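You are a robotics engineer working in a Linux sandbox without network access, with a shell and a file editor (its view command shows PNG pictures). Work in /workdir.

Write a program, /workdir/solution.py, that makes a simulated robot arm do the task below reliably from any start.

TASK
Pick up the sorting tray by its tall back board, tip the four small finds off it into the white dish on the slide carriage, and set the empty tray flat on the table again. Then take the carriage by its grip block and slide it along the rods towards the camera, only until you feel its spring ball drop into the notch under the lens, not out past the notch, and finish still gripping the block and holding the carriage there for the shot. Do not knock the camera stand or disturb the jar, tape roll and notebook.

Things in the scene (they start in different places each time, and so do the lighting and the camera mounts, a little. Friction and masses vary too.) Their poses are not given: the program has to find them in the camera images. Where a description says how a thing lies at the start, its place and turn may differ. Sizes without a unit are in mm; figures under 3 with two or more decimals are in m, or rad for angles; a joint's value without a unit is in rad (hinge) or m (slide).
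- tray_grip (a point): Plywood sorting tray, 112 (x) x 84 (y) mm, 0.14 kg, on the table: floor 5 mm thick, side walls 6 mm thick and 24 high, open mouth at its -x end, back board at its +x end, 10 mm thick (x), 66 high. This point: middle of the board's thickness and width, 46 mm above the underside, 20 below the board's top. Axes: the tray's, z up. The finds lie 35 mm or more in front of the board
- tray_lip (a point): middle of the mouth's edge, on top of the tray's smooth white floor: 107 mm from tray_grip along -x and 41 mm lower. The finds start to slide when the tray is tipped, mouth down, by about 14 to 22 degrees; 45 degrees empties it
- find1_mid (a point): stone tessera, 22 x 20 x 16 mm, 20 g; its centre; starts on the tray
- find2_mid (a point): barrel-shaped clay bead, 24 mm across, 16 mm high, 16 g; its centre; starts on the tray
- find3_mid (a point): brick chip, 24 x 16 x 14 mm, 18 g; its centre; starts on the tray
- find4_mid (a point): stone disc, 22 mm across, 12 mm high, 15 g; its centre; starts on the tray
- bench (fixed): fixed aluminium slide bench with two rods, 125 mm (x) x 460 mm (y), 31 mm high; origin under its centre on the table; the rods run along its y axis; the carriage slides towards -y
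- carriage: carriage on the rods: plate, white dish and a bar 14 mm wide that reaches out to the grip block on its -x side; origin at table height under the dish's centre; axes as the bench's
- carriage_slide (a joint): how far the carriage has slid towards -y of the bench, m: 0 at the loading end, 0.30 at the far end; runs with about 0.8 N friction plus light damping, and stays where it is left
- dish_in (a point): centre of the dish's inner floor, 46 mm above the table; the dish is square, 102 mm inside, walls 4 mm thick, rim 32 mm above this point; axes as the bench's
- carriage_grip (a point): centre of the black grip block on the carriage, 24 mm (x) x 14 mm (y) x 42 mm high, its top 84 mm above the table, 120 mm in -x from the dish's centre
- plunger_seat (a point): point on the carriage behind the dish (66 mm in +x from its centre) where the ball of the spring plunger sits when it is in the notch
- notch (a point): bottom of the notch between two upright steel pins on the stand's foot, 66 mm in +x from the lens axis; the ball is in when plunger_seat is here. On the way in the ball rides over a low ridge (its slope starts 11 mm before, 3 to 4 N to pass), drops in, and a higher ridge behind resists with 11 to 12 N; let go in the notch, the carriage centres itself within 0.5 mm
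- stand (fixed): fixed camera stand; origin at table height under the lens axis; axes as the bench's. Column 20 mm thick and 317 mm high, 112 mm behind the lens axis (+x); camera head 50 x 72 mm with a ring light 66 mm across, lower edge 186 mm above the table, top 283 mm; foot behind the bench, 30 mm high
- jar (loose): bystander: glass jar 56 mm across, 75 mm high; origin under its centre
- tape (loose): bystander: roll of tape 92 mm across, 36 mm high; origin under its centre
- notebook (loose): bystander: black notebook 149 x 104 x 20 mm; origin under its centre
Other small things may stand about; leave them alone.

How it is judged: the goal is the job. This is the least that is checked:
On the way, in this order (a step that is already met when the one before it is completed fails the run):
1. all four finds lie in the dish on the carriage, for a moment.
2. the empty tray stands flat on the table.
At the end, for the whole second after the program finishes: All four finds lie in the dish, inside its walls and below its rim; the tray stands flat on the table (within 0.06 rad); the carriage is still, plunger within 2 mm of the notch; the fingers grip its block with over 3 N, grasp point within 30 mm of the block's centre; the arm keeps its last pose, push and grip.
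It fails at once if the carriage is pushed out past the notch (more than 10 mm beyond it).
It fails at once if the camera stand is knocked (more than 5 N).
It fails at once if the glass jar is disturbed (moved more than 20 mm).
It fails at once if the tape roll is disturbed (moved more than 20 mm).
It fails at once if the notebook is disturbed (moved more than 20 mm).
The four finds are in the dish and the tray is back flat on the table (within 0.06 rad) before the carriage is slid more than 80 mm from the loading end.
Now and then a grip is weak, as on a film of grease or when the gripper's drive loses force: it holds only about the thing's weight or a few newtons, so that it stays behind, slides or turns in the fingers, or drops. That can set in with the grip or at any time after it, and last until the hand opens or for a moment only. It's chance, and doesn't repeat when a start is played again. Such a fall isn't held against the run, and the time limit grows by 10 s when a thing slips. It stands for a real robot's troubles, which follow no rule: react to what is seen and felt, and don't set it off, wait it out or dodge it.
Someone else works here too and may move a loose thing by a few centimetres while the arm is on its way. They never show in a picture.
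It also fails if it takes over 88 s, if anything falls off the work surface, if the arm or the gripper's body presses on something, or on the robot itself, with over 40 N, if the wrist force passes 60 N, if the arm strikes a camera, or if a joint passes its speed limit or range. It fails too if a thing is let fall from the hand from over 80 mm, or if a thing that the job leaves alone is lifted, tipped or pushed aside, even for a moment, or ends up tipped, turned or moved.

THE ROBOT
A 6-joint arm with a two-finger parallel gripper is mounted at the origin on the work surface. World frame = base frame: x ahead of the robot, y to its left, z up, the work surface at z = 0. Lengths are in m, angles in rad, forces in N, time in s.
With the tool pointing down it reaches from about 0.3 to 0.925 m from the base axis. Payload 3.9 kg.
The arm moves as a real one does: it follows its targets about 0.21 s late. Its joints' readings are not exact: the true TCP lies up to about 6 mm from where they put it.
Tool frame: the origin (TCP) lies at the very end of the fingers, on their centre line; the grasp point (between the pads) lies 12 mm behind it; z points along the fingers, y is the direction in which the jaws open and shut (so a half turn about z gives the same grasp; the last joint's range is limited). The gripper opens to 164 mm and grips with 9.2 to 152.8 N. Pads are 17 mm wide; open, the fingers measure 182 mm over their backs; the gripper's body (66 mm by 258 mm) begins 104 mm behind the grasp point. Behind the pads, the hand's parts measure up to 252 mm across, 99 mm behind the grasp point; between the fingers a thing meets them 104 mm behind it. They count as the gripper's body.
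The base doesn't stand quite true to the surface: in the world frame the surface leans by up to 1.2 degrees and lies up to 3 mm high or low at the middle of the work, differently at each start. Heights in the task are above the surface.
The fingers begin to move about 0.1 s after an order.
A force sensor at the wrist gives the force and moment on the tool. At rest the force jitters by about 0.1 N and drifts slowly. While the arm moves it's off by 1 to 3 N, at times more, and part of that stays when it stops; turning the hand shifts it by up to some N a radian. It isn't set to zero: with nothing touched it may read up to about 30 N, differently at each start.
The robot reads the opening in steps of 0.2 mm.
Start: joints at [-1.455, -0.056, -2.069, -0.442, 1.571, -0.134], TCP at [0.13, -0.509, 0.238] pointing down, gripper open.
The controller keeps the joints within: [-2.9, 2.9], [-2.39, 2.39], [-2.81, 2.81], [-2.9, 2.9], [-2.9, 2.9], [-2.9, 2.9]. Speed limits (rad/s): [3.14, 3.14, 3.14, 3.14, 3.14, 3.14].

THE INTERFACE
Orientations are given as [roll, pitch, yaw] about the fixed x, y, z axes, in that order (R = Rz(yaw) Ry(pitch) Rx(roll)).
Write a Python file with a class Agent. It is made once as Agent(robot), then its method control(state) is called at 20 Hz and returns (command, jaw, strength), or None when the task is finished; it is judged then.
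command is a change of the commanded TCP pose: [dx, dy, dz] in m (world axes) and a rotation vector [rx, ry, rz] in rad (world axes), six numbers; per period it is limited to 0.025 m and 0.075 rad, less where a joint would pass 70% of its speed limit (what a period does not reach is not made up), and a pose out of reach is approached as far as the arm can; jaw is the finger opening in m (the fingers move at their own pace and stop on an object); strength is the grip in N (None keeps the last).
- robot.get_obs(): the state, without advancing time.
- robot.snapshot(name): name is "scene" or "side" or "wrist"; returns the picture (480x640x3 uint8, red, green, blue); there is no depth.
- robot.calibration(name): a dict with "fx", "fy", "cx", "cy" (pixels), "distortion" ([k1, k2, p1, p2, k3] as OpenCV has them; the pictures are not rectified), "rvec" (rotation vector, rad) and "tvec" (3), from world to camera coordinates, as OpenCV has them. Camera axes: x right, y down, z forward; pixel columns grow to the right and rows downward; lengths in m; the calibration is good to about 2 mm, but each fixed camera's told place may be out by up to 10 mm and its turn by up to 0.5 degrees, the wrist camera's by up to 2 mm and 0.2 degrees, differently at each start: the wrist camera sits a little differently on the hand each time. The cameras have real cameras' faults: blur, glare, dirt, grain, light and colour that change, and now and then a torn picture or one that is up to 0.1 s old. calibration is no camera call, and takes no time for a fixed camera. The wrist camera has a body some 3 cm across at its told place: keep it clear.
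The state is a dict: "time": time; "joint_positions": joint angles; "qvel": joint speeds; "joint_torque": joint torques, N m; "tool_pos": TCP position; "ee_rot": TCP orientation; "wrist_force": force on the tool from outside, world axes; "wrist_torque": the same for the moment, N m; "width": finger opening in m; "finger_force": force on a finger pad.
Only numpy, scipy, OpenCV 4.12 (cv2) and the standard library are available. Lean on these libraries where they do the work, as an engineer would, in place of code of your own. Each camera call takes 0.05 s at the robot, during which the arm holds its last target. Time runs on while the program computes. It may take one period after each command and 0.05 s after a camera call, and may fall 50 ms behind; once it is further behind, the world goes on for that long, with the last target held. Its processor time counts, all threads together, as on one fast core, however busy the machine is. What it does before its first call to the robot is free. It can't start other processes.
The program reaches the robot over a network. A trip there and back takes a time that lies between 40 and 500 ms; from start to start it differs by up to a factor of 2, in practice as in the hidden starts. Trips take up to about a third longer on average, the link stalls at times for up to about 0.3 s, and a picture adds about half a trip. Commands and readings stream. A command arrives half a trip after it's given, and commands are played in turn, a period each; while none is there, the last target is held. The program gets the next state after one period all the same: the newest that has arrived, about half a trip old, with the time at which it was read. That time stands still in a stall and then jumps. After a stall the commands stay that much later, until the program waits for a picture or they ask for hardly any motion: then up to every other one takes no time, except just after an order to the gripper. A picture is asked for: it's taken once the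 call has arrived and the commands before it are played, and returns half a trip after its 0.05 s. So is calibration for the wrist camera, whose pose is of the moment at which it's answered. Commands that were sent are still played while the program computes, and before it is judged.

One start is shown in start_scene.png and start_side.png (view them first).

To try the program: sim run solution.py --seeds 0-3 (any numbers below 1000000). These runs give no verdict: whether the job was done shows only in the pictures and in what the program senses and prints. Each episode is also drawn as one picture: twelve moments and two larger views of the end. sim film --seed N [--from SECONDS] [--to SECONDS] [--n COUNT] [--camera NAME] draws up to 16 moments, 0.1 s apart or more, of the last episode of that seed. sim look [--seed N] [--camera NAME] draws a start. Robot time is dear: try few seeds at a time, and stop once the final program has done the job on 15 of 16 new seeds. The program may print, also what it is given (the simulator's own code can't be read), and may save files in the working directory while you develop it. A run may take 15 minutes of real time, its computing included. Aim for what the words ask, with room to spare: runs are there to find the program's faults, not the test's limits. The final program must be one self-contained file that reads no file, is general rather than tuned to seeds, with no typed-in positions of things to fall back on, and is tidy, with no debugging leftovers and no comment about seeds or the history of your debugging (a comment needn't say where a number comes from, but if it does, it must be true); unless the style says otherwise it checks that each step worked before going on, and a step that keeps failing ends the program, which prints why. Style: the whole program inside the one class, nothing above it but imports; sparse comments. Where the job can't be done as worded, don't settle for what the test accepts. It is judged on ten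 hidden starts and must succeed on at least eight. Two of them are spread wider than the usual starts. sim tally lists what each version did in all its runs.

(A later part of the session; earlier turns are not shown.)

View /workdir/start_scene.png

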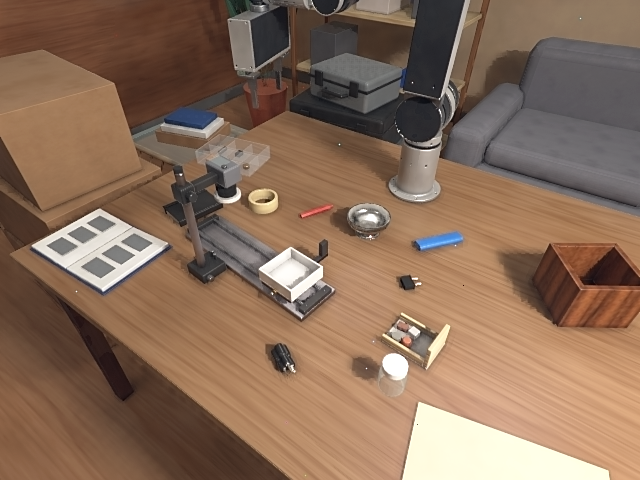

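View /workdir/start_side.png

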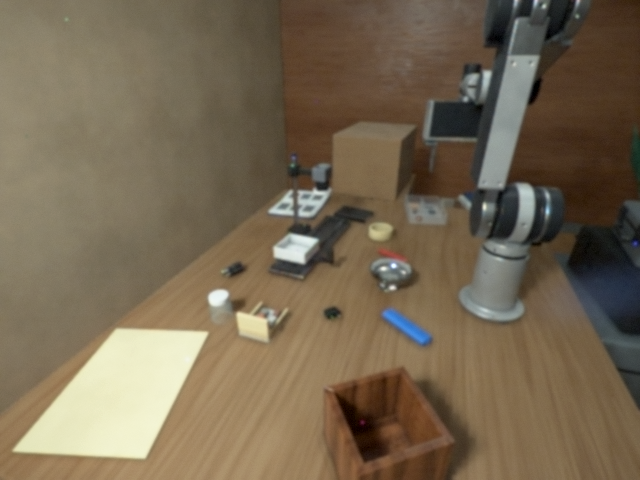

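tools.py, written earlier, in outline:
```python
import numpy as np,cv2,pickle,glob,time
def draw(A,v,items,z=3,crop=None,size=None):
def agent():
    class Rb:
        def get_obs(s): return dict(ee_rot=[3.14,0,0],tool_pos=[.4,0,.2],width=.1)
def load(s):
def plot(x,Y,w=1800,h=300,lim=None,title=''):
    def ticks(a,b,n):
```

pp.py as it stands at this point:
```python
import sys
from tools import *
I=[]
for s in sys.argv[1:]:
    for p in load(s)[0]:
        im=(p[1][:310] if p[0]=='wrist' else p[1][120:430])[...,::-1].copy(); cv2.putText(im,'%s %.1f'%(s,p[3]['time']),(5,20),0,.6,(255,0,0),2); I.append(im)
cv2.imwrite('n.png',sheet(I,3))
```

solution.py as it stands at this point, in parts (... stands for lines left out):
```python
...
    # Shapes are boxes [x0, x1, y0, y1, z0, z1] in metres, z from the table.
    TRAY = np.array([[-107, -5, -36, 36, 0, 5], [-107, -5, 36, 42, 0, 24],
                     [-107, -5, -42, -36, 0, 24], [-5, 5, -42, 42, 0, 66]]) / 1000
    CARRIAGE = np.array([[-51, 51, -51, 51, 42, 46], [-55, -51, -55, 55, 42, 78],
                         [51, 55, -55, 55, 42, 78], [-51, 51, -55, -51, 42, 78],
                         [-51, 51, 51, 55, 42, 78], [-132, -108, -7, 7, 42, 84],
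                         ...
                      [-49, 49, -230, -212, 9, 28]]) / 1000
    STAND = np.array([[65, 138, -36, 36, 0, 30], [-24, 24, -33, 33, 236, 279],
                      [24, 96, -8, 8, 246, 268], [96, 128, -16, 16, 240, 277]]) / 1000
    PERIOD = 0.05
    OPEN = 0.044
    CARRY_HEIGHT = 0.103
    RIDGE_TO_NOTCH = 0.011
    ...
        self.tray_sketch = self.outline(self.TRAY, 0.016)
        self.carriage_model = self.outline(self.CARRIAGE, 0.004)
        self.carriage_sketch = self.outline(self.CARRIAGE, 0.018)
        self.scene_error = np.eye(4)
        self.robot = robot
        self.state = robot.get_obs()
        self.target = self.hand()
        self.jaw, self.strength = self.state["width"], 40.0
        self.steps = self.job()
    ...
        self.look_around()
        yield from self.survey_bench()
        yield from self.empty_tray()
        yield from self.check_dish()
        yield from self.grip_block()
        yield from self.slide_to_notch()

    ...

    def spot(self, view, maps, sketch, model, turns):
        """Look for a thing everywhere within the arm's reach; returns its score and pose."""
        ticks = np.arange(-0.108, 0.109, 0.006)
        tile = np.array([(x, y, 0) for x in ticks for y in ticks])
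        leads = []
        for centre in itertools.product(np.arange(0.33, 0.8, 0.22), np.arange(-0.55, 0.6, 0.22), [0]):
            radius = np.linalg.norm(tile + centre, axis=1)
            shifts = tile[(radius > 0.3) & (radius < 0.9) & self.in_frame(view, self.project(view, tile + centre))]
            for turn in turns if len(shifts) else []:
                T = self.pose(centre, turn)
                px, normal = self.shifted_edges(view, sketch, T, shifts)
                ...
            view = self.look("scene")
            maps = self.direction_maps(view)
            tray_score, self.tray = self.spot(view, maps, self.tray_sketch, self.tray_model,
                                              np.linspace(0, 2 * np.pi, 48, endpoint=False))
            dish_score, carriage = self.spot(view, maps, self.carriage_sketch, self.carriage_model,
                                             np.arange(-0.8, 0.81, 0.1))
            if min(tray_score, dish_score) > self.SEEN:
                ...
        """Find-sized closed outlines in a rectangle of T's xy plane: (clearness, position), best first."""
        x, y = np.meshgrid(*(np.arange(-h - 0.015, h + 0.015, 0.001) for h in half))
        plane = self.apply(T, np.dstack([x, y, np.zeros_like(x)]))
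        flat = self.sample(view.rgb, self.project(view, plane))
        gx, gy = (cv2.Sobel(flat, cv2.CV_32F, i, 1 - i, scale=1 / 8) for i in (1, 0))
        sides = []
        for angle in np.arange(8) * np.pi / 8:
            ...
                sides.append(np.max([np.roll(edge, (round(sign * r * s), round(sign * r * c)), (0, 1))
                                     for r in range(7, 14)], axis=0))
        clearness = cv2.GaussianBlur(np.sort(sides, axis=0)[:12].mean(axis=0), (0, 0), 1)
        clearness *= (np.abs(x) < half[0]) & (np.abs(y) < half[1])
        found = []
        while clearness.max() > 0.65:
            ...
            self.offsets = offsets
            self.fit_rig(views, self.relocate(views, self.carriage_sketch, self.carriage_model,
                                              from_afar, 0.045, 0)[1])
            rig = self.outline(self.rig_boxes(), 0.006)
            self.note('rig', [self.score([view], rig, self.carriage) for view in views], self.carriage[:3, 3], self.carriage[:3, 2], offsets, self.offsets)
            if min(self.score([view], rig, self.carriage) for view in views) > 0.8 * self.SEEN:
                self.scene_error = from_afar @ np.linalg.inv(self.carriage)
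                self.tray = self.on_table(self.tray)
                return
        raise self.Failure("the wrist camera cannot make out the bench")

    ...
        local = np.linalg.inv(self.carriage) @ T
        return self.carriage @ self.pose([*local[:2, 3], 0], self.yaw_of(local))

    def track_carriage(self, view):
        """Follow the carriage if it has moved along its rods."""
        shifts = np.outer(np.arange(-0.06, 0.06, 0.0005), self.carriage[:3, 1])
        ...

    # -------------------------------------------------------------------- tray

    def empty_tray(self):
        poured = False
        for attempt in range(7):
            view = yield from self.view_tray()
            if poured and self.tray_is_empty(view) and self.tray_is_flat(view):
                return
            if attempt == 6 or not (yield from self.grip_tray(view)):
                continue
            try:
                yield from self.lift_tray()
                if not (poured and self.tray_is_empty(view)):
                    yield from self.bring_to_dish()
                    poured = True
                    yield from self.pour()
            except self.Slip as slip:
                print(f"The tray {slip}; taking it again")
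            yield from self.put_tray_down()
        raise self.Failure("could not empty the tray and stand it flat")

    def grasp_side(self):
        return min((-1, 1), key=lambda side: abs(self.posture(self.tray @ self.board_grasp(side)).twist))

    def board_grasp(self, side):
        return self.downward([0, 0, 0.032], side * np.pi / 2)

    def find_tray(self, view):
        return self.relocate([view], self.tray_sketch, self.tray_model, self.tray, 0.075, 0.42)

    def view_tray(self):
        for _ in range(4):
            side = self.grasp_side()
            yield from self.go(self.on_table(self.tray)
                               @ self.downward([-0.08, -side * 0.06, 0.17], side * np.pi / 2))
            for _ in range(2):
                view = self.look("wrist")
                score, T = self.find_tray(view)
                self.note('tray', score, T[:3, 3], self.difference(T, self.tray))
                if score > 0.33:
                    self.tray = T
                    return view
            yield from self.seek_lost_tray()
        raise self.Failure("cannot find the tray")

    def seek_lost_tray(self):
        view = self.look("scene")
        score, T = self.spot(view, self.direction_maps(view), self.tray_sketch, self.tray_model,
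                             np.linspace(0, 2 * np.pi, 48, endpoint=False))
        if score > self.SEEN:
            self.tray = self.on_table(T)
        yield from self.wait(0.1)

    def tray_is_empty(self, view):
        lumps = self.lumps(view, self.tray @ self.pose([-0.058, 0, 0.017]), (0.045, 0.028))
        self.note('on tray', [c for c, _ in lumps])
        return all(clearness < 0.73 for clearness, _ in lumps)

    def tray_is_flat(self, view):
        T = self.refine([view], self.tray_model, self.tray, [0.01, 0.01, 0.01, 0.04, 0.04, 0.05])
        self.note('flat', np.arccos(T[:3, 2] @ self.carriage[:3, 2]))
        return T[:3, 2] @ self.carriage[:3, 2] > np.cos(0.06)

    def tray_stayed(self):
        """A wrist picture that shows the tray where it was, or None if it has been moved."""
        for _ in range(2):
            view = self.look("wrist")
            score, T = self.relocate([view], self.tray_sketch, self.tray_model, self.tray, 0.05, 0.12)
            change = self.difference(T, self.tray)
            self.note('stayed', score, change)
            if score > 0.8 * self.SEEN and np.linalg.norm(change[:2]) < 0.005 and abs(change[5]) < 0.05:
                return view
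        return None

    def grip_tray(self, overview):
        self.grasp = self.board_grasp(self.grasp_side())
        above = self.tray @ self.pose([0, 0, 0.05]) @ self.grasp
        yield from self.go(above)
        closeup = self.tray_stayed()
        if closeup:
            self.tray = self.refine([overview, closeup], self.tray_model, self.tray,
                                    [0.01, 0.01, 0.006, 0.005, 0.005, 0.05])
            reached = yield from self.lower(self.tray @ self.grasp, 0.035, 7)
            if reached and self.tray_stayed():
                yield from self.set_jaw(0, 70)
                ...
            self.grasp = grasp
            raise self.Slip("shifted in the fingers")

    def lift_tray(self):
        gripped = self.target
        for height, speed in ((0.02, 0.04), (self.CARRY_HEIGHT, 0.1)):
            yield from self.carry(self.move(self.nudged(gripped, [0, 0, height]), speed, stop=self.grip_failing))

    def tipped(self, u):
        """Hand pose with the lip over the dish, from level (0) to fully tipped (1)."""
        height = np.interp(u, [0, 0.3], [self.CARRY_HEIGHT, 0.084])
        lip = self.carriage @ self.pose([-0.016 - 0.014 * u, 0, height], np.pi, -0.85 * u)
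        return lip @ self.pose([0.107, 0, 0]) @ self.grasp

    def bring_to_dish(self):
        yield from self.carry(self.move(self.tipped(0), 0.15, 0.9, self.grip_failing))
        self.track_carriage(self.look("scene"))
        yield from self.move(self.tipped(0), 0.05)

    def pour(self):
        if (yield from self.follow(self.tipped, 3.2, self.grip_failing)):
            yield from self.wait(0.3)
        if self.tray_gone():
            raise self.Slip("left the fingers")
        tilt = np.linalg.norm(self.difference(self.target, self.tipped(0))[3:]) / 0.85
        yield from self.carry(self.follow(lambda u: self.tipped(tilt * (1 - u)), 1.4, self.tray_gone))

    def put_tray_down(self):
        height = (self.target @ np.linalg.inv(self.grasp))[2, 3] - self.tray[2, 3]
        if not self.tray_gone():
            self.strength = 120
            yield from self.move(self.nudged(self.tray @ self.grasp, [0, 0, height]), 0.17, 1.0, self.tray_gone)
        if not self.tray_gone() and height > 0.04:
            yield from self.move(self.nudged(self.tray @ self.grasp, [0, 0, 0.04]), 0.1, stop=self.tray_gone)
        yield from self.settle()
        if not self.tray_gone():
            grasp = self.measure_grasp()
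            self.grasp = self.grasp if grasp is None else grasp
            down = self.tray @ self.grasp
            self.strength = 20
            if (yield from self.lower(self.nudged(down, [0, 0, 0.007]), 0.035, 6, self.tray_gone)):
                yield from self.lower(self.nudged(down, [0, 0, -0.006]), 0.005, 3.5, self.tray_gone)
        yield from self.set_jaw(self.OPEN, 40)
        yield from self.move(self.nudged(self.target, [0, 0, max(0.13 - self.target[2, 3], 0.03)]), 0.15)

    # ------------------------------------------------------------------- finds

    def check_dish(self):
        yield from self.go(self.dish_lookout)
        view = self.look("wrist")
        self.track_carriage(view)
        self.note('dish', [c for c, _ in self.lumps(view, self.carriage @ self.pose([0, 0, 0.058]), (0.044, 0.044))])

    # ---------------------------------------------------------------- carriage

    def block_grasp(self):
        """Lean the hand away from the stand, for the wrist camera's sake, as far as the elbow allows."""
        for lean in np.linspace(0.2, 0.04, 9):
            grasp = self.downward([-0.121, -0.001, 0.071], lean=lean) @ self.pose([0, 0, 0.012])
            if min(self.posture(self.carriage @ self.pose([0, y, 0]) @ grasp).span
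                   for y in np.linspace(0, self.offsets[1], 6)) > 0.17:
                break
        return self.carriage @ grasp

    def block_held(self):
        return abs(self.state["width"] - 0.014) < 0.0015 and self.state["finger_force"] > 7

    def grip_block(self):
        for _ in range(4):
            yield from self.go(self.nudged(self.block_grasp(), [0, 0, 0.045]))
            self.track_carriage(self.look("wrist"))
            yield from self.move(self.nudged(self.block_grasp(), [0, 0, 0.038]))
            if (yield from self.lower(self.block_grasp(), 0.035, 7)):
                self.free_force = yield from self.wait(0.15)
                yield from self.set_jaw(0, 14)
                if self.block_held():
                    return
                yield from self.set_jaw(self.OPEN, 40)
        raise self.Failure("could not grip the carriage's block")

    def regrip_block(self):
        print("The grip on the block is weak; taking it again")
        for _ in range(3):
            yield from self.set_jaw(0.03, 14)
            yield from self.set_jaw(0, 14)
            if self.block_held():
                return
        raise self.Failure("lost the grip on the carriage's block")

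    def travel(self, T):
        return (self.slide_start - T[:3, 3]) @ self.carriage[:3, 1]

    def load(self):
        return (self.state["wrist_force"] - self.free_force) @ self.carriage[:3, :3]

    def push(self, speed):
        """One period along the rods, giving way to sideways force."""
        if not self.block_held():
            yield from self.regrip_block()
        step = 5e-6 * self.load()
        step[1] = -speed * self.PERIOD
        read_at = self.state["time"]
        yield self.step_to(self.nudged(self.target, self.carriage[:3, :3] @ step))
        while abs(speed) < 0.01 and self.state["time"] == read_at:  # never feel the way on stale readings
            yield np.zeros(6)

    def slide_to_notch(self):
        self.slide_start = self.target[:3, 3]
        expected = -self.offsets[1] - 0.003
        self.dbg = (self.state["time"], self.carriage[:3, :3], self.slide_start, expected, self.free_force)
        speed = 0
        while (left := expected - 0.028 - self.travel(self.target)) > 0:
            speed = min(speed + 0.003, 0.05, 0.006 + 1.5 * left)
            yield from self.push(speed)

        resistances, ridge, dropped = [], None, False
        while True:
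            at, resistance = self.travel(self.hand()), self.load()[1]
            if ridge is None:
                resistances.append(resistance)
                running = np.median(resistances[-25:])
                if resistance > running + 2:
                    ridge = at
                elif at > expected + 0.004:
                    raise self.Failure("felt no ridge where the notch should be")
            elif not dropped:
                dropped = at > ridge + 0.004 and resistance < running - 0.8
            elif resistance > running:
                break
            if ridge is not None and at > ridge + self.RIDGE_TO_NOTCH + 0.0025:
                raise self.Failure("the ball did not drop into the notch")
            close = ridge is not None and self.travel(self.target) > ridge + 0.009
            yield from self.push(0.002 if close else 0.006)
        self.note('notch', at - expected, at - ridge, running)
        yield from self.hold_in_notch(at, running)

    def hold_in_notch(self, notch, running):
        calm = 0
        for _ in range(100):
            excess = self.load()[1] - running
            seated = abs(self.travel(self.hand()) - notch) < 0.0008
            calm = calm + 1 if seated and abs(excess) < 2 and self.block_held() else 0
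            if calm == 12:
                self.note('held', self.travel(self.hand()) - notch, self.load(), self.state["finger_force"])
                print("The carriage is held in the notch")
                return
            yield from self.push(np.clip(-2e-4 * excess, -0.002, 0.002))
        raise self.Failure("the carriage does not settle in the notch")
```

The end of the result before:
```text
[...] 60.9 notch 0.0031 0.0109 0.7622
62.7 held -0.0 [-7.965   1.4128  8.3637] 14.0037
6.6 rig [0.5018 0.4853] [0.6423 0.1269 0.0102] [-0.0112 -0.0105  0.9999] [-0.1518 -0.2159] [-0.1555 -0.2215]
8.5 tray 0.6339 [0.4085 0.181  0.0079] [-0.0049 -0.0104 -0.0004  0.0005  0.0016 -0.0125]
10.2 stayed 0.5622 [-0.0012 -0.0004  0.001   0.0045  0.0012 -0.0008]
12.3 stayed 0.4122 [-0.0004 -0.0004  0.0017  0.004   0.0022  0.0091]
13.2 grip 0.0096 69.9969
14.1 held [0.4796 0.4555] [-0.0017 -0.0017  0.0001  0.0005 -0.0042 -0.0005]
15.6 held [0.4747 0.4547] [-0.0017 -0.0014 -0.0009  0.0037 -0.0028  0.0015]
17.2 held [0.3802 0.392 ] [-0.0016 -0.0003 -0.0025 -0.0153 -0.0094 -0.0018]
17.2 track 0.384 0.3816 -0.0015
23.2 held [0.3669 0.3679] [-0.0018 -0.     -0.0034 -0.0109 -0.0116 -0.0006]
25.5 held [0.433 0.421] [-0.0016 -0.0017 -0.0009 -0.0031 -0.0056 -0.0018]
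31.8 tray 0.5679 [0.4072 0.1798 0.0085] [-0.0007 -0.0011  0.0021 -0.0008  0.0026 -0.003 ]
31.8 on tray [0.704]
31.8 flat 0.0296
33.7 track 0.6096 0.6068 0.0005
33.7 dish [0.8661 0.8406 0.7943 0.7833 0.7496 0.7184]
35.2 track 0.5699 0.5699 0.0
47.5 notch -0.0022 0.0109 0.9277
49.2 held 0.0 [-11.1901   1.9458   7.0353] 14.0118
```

```bash
cd /workdir; cat > pw.py <<'E'
import sys
from tools import *
rows=[]
for a in sys.argv[1:]:
    s,t0,t1=a.split(':'); P,L,D=load(s); L=[l for l in L if float(t0)<l[0]['time']<float(t1)]; g=lambda k:np.array([l[0][k] for l in L]); t=g('time'); tg=np.array([l[1][:3,3] for l in L])
    rows+=[plot(t,g('wrist_force')-g('wrist_force')[0],h=250,title='F '+s),plot(t,np.c_[g('finger_force'),g('width')*1000,g('tool_pos')[:,2]*500],h=200,lim=(0,125),title='ff,width,z*500'),plot(t,(tg-g('tool_pos'))*1000,h=150,lim=(-4,4),title='cmd-meas')]
cv2.imwrite('m.png',np.vstack(rows))
E
python3 pw.py 12:11:19 12:37:45 20:46:57; tail -n 7 d/n_20.txt d/n_5.txt
```

View /workdir/m.png

```text
==> d/n_20.txt <==
33.8 tray 0.6205 [0.6407 0.2361 0.0047] [ 0.0006 -0.0012  0.001   0.0002 -0.0005  0.0024]
33.8 on tray []
33.8 flat 0.014
35.6 track 0.5682 0.5647 -0.0005
35.6 dish [0.8709 0.8318 0.8045 0.7228]
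37.0 track 0.5423 0.5423 0.0
50.4 notch 0.0016 0.0107 0.7729

==> d/n_5.txt <==
32.9 on tray []
32.9 flat 0.0225
34.6 track 0.5556 0.5556 0.0
34.6 dish [0.8303 0.8134 0.7854 0.7515 0.7257 0.6627 0.6529]
36.1 track 0.5296 0.5296 0.0
49.7 notch 0.0005 0.0109 0.7281
52.3 held 0.0 [ 12.562   -0.1406 -13.1657] 14.0151
```

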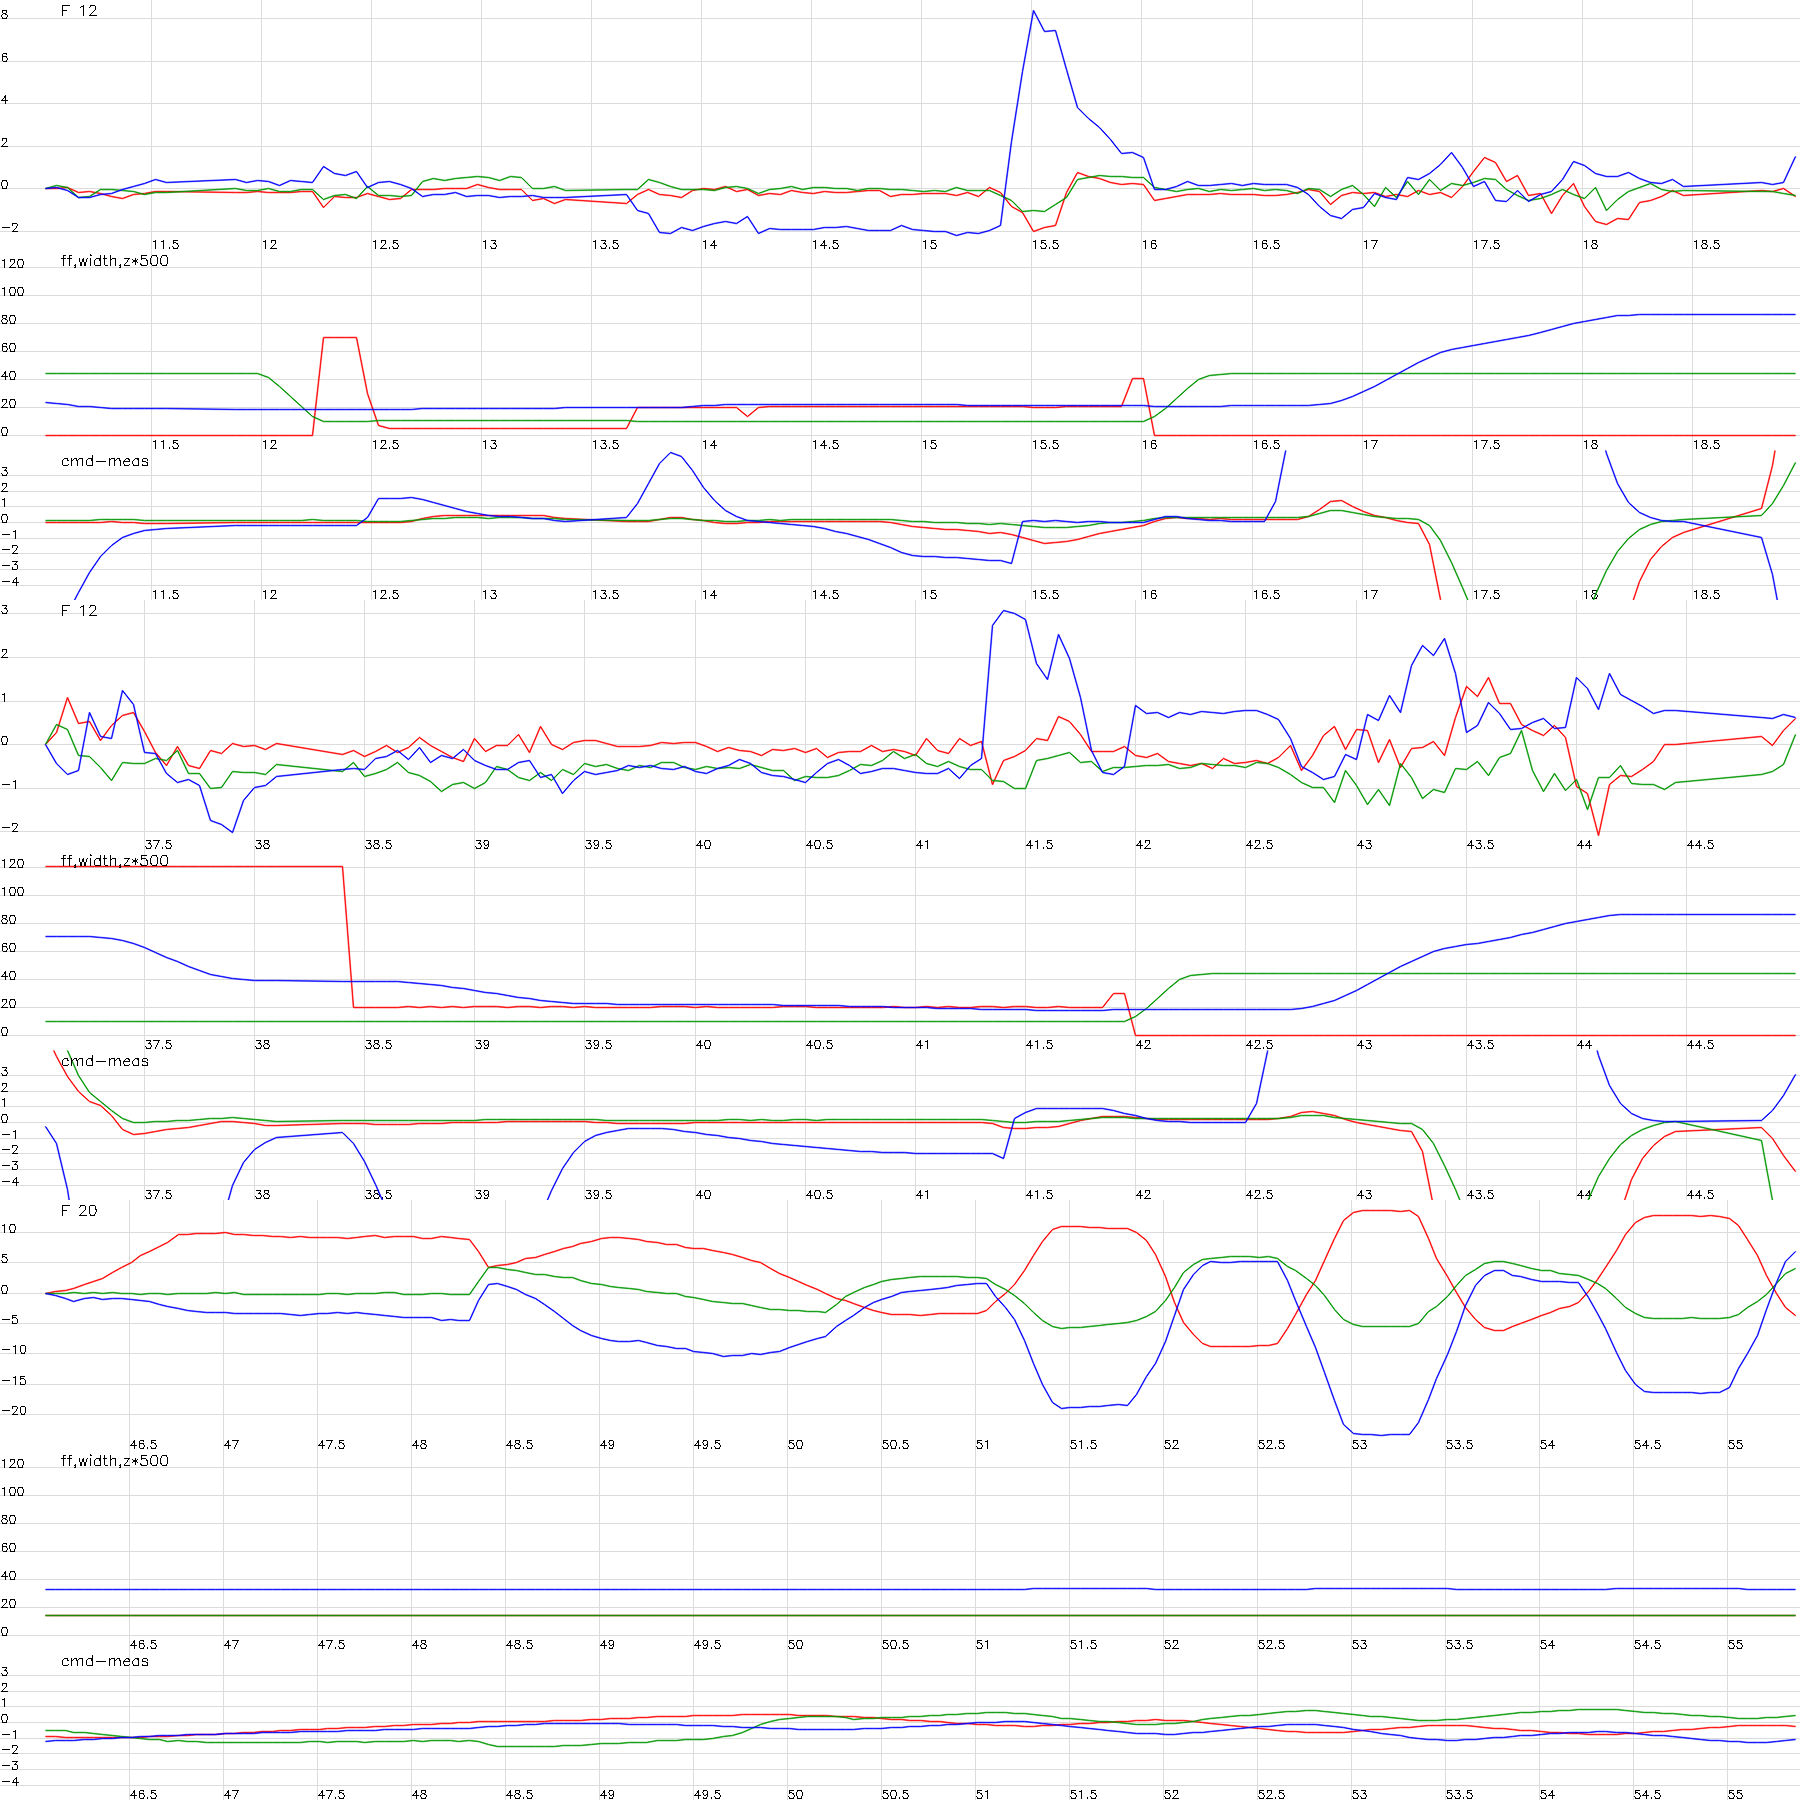

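```bash
cd /workdir; python3 - <<'E'
s=open('solution.py').read()
def rep(a,b,new):
    global s
    i=s.index(a); j=s.index(b,i) if b else len(s); s=s[:i]+new+s[j:]
def sub(a,b):
    global s
    assert a in s,a
    s=s.replace(a,b)
sub('''        yield from self.check_dish()
''','')
sub('''        self.scene_error = np.eye(4)
''','''        self.scene_error = np.eye(4)
        self.first_views = []
        self.poured = self.dropped = False
''')
rep("    def spot(","        ticks = np.arange(-0.108",'''    def skim(self, view, maps, sketch, T, shifts):
        px, normal = self.shifted_edges(view, sketch, T, shifts)
        direction = np.round(np.arctan2(normal[:, 1], normal[:, 0]) * 12 / np.pi) % 12
        px[..., 1] = px[..., 1].clip(0, 479) + 480 * direction[:, None].astype(np.float32)
        match = self.sample(maps, px).mean(axis=0)
        return match.max(), self.nudged(T, shifts[match.argmax()])

    def spot(self, view, maps, sketch, model, turns):
        """Look for a thing everywhere within the arm's reach; returns its score and pose."""
''')
rep("            for turn in turns if len(shifts)","        fits = []",'''            if len(shifts):
                leads += [self.skim(view, maps, sketch, self.pose(centre, turn), shifts) for turn in turns]
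''')
sub('''                self.tray = self.on_table(self.tray)
''','''                self.tray = self.home = self.on_table(self.tray)
                self.first_views += views
''')
sub("for view in views) > 0.8 * self.SEEN:","for view in views) > 0.8 * self.SEEN and agreed:")
sub("            rig = self.outline(self.rig_boxes(), 0.006)\n","            rig = self.outline(self.rig_boxes(), 0.006)\n            agreed = abs(self.offsets[1] - offsets[1]) < 0.015\n")
sub("clearness *= (np.abs(x) < half[0]) & (np.abs(y) < half[1])","clearness *= (np.abs(x) < half[0]) & (np.abs(y) < half[1]) & self.in_frame(view, px)")
sub("        flat = self.sample(view.rgb, self.project(view, plane))\n","        px = self.project(view, plane)\n        flat = self.sample(view.rgb, px)\n")
rep("    def empty_tray(","    def grasp_side(",'''    def empty_tray(self):
        for _ in range(8):
            view = yield from self.view_tray()
            flat = self.tray_is_flat(view)
            if flat and self.dropped and (yield from self.gather_spilt(view)):
                continue
            empty = self.poured and not self.finds_on_tray(view)
            if flat and empty:
                if (yield from self.check_dish()):
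                    return
            elif (yield from self.grip_tray(view)):
                self.home = self.tray if flat else self.home
                try:
                    yield from self.lift_tray()
                    if not empty:
                        yield from self.pour()
                except self.Slip as slip:
                    print(f"The tray {slip}")
                yield from self.put_tray_down()
        raise self.Failure("could not empty the tray and stand it flat")

''')
rep("    def find_tray(","    def tray_is_flat(",'''    def view_tray(self):
        for attempt in range(4):
            side = self.grasp_side()
            yield from self.go(self.on_table(self.tray)
                               @ self.downward([-0.08, -side * 0.06, 0.2], side * np.pi / 2))
            for _ in range(2):
                view = self.look("wrist")
                score, T = self.relocate([view], self.tray_sketch, self.tray_model, self.tray, 0.075, 0.42)
                self.note('tray', score, T[:3, 3], self.difference(T, self.tray))
                if score > (0.45 if self.dropped else 0.33):
                    self.tray = T
                    self.first_views += [] if self.dropped or self.poured else [view]
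                    return view
            scene = self.look("scene")
            if self.dropped and attempt != 1:
                score, T = self.find_fallen_tray(scene, view)
                self.note('fallen', score, T[:3, 3], T[:3, 2])
                if score > 0.3:
                    self.tray = T
                    return view
            else:
                score, T = self.spot(scene, self.direction_maps(scene), self.tray_sketch, self.tray_model,
                                     self.ALL_TURNS)
                self.tray = self.on_table(T) if score > self.SEEN else self.tray
        raise self.Failure("cannot find the tray")

    def find_fallen_tray(self, scene, wrist):
        """Search tilted poses in the scene picture; the wrist picture then fixes the distance."""
        scene_maps, wrist_maps = self.direction_maps(scene), self.direction_maps(wrist)
        sketch, shifts = self.tray_sketch, self.grid(0.13, 0.006)
        middle = self.on_table(self.tray) @ self.pose([-0.04, 0, 0.03])
        leads = [self.skim(scene, scene_maps, sketch,
                           middle @ self.pose((0, 0, 0), *angles) @ self.pose([0.04, 0, 0]), shifts)
                 for angles in itertools.product(np.linspace(-0.9, 0.9, 11), np.linspace(-0.8, 0.8, 9),
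                                                 np.linspace(-0.6, 0.6, 7))]
        fits = []
        for _, T in sorted(leads, key=lambda lead: -lead[0])[:20]:
            T = self.refine([scene], self.tray_model, T, [0.01, 0.01, 0.01, 0.1, 0.1, 0.1], (3, 2))
            ray = (scene.eye - T[:3, 3]) / (scene.eye[2] - T[2, 3])
            depths = np.outer(np.arange(-0.01, 0.13, 0.003) - T[2, 3], ray)
            _, T = self.skim(wrist, wrist_maps, sketch, T, np.vstack(depths[:, None] + self.grid(0.009, 0.003)))
            fits.append(self.refine([scene, wrist], self.tray_model, T, [0.01, 0.01, 0.01, 0.1, 0.1, 0.1]))
        return max(((self.score([scene, wrist], self.tray_model, T), T) for T in fits), key=lambda fit: fit[0])

''')
sub("np.linspace(0, 2 * np.pi, 48, endpoint=False))\n            dish_score","self.ALL_TURNS)\n            dish_score")
sub("    PERIOD = 0.05\n","    ALL_TURNS = np.linspace(0, 2 * np.pi, 48, endpoint=False)\n    PERIOD = 0.05\n")
sub("        return T[:3, 2] @ self.carriage[:3, 2] > np.cos(0.06)","        return T[:3, 2] @ self.carriage[:3, 2] > np.cos(0.06) and self.height(T) < 0.018")
sub("np.arccos(T[:3, 2] @ self.carriage[:3, 2]))","np.arccos(T[:3, 2] @ self.carriage[:3, 2]), self.height(T))")
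sub("    def track_carriage(",'''    def height(self, T):
        return (np.linalg.inv(self.carriage) @ T)[2, 3]

    def hand_has_room(self, T):
        body = list(itertools.product((-0.035, 0.035), np.linspace(-0.13, 0.13, 9), (-0.11, -0.18, -0.25)))
        x, y, z = self.apply(np.linalg.inv(self.carriage) @ T, body + [(0.09, 0, -0.235)]).T
        at_stand = (x > -0.05) & (x < 0.15) & (np.abs(y - self.offsets[1]) < 0.055) & (z < 0.335)
        return z.min() > 0.06 and not at_stand.any() and 0.155 < self.posture(T).span < 0.77

    def track_carriage(''')
sub('''        yield from self.go(above)
''','''        if not (self.hand_has_room(above) and self.hand_has_room(self.tray @ self.grasp)):
            raise self.Failure("the tray lies where the hand cannot safely take it")
        yield from self.go(above)
''')
sub("self.lower(self.tray @ self.grasp, 0.035, 7)","self.lower(self.tray @ self.grasp, 0.045, 7)")
rep("    def lift_tray(","    def tipped(",'''    def lift_tray(self):
        yield from self.carry(self.move(self.nudged(self.target, [0, 0, 0.02]), 0.04, stop=self.grip_failing))
        height = max(self.CARRY_HEIGHT, self.height(self.tray) + 0.04)
        level = self.on_table(self.tray) @ self.pose([0, 0, height])
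        yield from self.carry(self.move(level @ self.grasp, 0.1, stop=self.grip_failing))

''')
rep("    def bring_to_dish(","    # ---------------------------------------------------------------- carriage",'''    def pour(self):
        self.track_carriage(self.look("scene"))
        yield from self.carry(self.move(self.tipped(0), 0.16, 1.0, self.grip_failing))
        if (yield from self.follow(self.tipped, 3.0, self.tray_gone)):
            yield from self.wait(0.3)
        self.poured = True
        yield from self.carry(self.follow(lambda u: self.tipped(1 - u), 1.3, self.tray_gone))

    def put_tray_down(self):
        def over_home(height):
            return self.home @ self.pose([0, 0, height]) @ self.grasp

        held = self.target @ np.linalg.inv(self.grasp)
        if np.linalg.norm(self.difference(held, self.home)[:2]) > 0.03:
            rise = max(self.CARRY_HEIGHT - self.height(held), 0)
            yield from self.move(self.nudged(self.target, [0, 0, rise]), stop=self.tray_gone)
            yield from self.move(over_home(self.CARRY_HEIGHT), 0.2, 1.1, self.tray_gone)
        if self.height(self.target) > self.height(over_home(0.035)):
            yield from self.move(over_home(0.035), 0.12, stop=self.tray_gone)
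        yield from self.settle()
        if not self.tray_gone():
            grasp = self.measure_grasp()
            self.grasp = self.grasp if grasp is None else grasp
            margin = 0.005 if grasp is None else 0.01
            self.strength = 20  # the board slides in the pads rather than being pressed hard on the table
            if (yield from self.lower(over_home(margin), 0.04, 6, self.tray_gone)):
                yield from self.lower(over_home(-margin), 0.007, 3.5, self.tray_gone)
        self.dropped |= self.tray_gone()
        self.tray = self.on_table(self.hand() @ np.linalg.inv(self.grasp)) if self.tray_gone() else self.home
        yield from self.set_jaw(self.OPEN, 40)
        yield from self.move(self.nudged(self.target, [0, 0, max(0.11 - self.height(self.target), 0.04)]))

    # ------------------------------------------------------------------- finds

    def finds_on_tray(self, view):
        lumps = self.lumps(view, self.tray @ self.pose([-0.06, 0, 0.017]), (0.042, 0.027))
        self.note('on tray', [c for c, _ in lumps])
        return [place for clearness, place in lumps if clearness > 0.75]

    def check_dish(self):
        """True if the finds are in the dish, False if some had to be put back on the tray."""
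        yield from self.go(self.dish_lookout)
        for _ in range(3):
            view = self.look("wrist")
            self.track_carriage(view)
            count = len(self.lumps(view, self.carriage @ self.pose([0, 0, 0.058]), (0.044, 0.044)))
            self.note('dish', count)
            if (count < 4 or self.dropped) and (yield from self.gather_spilt(view)):
                return False
            if count >= 2:  # glare can hide the two pale finds in the white dish
                return True
        raise self.Failure("the finds are neither in the dish nor in sight")

    def colour_at(self, view, place):
        patch = self.sample(view.rgb, self.project(view, place + self.grid(0.004, 0.002))[None])
        return patch.mean(axis=(0, 1)) / np.median(view.rgb[:view.rows:8, ::8], axis=(0, 1))

    def spilt_finds(self, view, centre, reach):
        """Reddish or pale lumps outside the tray and the dish that were not there at first."""
        plane = self.on_table(self.pose(centre)) @ self.pose([0, 0, 0.014])
        spilt = []
        for clearness, place in self.lumps(view, plane, (reach, reach)):
            covered = any(self.hidden(boxes + [-0.004, 0.004] * 3, *(self.apply(np.linalg.inv(T), [p])
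                                                                     for p in (place, view.eye)))[0]
                          for boxes, T in ((self.TRAY_HULL, self.tray), (self.CARRIAGE, self.carriage),
                                           (self.FINGERS, self.hand())))
            red, green, blue = colour = self.colour_at(view, place)
            if covered or red < 0.5 or not (red > 1.15 * green or (blue > 1.2 * red and blue > 1.1)):
                continue
            earlier = [v for v in self.first_views if self.in_frame(v, self.project(v, place))]
            if all(np.abs(self.colour_at(v, place) - colour).max() > 0.15 for v in earlier):
                self.note('spilt', clearness, place, colour, len(earlier))
                spilt.append(place)
        return spilt

    def gather_spilt(self, view):
        """Put spilt finds back on the tray; True if any were."""
        taken = self.finds_on_tray(view)
        gathered = False
        for place in self.spilt_finds(view, view.eye, 0.2)[:4]:
            if (yield from self.pick_find(place)):
                spots = self.apply(self.tray, list(itertools.product((-0.045, -0.08), (-0.017, 0.017), [0])))
                spot = max(spots, key=lambda p: min([np.linalg.norm((p - q)[:2]) for q in taken], default=0))
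                taken.append(spot)
                yaw = self.nearest_jaw_yaw(self.yaw_of(self.tray) + np.pi / 2, spot)
                yield from self.move(self.downward(spot + [0, 0, 0.1], yaw), spin=1.2)
                yield from self.lower(self.downward(spot + [0, 0, 0.016], yaw), 0.1, 6)
                yield from self.set_jaw(self.state["width"] + 0.008, 20)
                yield from self.move(self.downward(spot + [0, 0, 0.1], yaw))
                gathered, self.poured = True, False
        self.jaw = self.OPEN
        return gathered

    def nearest_jaw_yaw(self, yaw, place):
        return min((yaw, yaw + np.pi), key=lambda a: abs(self.posture(self.downward(place, a)).twist))

    def pick_find(self, place):
        self.jaw = 0.038
        yaw = self.yaw_of(self.target)
        lookout = self.downward(place + [0, 0, 0.1], yaw) @ self.pose([-0.05, 0, 0])
        if not self.hand_has_room(lookout):
            return False
        yield from self.go(lookout)
        view = self.look("wrist")
        places = self.spilt_finds(view, place, 0.01)
        if not places:
            return False
        ground = self.on_table(self.pose(places[0]))[:3, 3]
        pads = np.array(list(itertools.product(np.linspace(-0.01, 0.01, 9),
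                                               np.r_[-0.031:-0.016:7j, 0.016:0.031:7j], [0])))

        def clutter(T):
            points = self.apply(T, pads)
            blocked = sum(self.hidden(boxes, self.apply(np.linalg.inv(frame), points), np.array([0, 0, 9])).any()
                          for boxes, frame in ((self.TRAY, self.tray), (self.CARRIAGE, self.carriage)))
            tensor = self.sample(view.tensor, self.project(view, points)[None])
            return 100 * blocked + np.sqrt(tensor[..., 0] + tensor[..., 2]).mean()

        grasps = [self.downward(ground + [0, 0, 0.002], self.nearest_jaw_yaw(a, ground))
                  for a in np.arange(12) * np.pi / 12]
        grasps = [T for T in grasps if self.hand_has_room(T) and clutter(T) < 100]
        if not grasps:
            return False
        grasp = min(grasps, key=clutter)
        yield from self.move(self.nudged(grasp, [0, 0, 0.095]), spin=1.2)
        yield from self.move(self.nudged(grasp, [0, 0, 0.03]))
        if not (yield from self.lower(grasp, 0.025, 5)):
            yield from self.move(self.nudged(self.target, [0, 0, 0.002]))
        yield from self.set_jaw(0, 20)
        caught = 0.009 < self.state["width"] < 0.031
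        if not caught:
            yield from self.set_jaw(0.038, 20)
        yield from self.move(self.nudged(grasp, [0, 0, 0.1]))
        return caught

''')
sub("    CARRIAGE = np.array(","    TRAY_HULL = np.array([[-107, 5, -42, 42, 0, 24], [-5, 5, -42, 42, 0, 66]]) / 1000\n    FINGERS = np.array([[-12, 12, -40, 40, -110, 0]]) / 1000\n    CARRIAGE = np.array(")
sub("expected - 0.028 -","expected - 0.025 -")
sub('''            yield from self.push(speed)
''','''            if self.load()[1] > 9:
                raise self.Failure("the carriage is blocked before the notch")
            yield from self.push(speed)
''')
sub("at > expected + 0.004","at > expected + 0.008")
sub("step = 5e-6 * self.load()","step = (5e-6 if speed > 0.01 else 2e-6) * self.load()")
sub("while abs(speed) < 0.01 and","while speed < 0.01 and")
sub("self.hold_in_notch(at, running)","self.hold_in_notch(at)")
rep("    def hold_in_notch(",None,'''    def hold_in_notch(self, notch):
        for _ in range(6):
            yield from self.wait(0.8)
            error = self.travel(self.hand()) - notch
            self.note('held', error, self.load(), self.state["finger_force"])
            if not self.block_held():
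                yield from self.regrip_block()
            elif abs(error) < 0.0007 and self.load()[1] < 8:
                print("The carriage is held in the notch")
                return
            else:
                yield self.step_to(self.nudged(self.target, self.carriage[:3, 1] * np.copysign(0.0005, error)))
        raise self.Failure("the carriage does not settle in the notch")
''')
open('solution.py','w').write(s)
E
cat > inj.txt <<'E'

_B2 = Agent
class Agent(_B2):
    t0 = None; done = False
    def control(s, st):
        out = super().control(st)
        if s.t0 is None and st['finger_force'] > 60 and (COND): s.t0 = st['time']; print('inject', s.t0)
        if out and s.t0 and st['time'] < s.t0 + 0.8: return out[0], 0.0125, out[2]
        return out
E
cat > inj.sh <<'E'
(cat solution.py; sed "s/SEED/$1/" harness.txt; sed "s/COND/$2/" inj.txt) > devinj.py; sim run devinj.py --seeds $1; cat d/n_$1.txt; cp $(ls -t pics/film*_$1.png | head -1) o.png; python3 pp.py $1
E
bash inj.sh 8 "st['tool_pos'][2]>0.06"
```

View /workdir/n.png

```text
seed 8: ran (63.95 s, 3.58 s of it while the program computed)
  peaks (forces smoothed over 0.04 s; joint_speed as a share of its limit): {'wrist_N': 27.41, 'joint_speed': 0.51}
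  printed:
    inject 14.525
    The tray is held too weakly
    The carriage is held in the notch
seed 8 drawn, picture: /workdir/pics/film_16_8.png
1 run
6.5 rig [0.5166 0.5096] [0.5612 0.0452 0.0031] [0.01   0.0192 0.9998] [-0.1601 -0.2389] [-0.157  -0.2415]
8.4 tray 0.5365 [0.495  0.2917 0.0062] [-0.0111 -0.0006  0.0073  0.0036 -0.0005  0.0109]
8.4 flat 0.0116 0.0074
10.2 stayed 0.4817 [ 0.0006 -0.0013  0.0006 -0.0003  0.0008  0.003 ]
12.1 stayed 0.3815 [-0.0028 -0.0011  0.0019  0.0032  0.0005 -0.0041]
13.0 grip 0.0096 69.9745
13.9 held [0.4639 0.4639] [ 0.0004 -0.0003 -0.0012  0.0072 -0.0068 -0.0001]
18.8 tray 0.4775 [0.5078 0.286  0.0065] [ 0.0127 -0.0043  0.0074  0.0042  0.0031  0.1457]
18.8 flat 0.0122 0.0083
18.8 on tray [0.8152 0.7746 0.7409 0.7306 0.6794 0.6757]
20.8 stayed 0.4799 [ 0.0006 -0.0008 -0.0005  0.0012 -0.0017  0.0018]
22.6 stayed 0.3897 [ 0.0002 -0.      0.0006  0.0016  0.0026  0.0047]
23.6 grip 0.0096 69.9837
24.5 held [0.3891 0.4372] [-0.0001 -0.0004 -0.0012 -0.0035  0.0117  0.0018]
26.1 held [0.4245 0.4245] [-0.0007 -0.0005 -0.0013 -0.0083  0.0221  0.0003]
26.1 track 0.4641 0.4617 -0.0005
28.9 held [0.3698 0.3652] [-0.0009  0.0005 -0.0023  0.0063 -0.     -0.0065]
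34.4 held [0.3771 0.3642] [-0.0006  0.0002 -0.0029 -0.0057 -0.0036 -0.0051]
37.6 held [0.4631 0.4401] [ 0.0003 -0.0005 -0.0023  0.0065 -0.0062  0.0011]
44.3 tray 0.5288 [0.5077 0.285  0.005 ] [-0.     -0.0004  0.0003  0.0028 -0.0002 -0.0429]
44.3 flat 0.0251 0.0035
44.3 on tray []
44.3 on tray []
46.3 track 0.5359 0.5339 0.0005
46.3 dish 4.0
46.3 on tray []
48.1 track 0.5108 0.4852 0.001
61.8 notch 0.0012 0.0108 0.6901
62.6 held 0.0001 [-0.9234  4.7607  8.1245] 14.01
```

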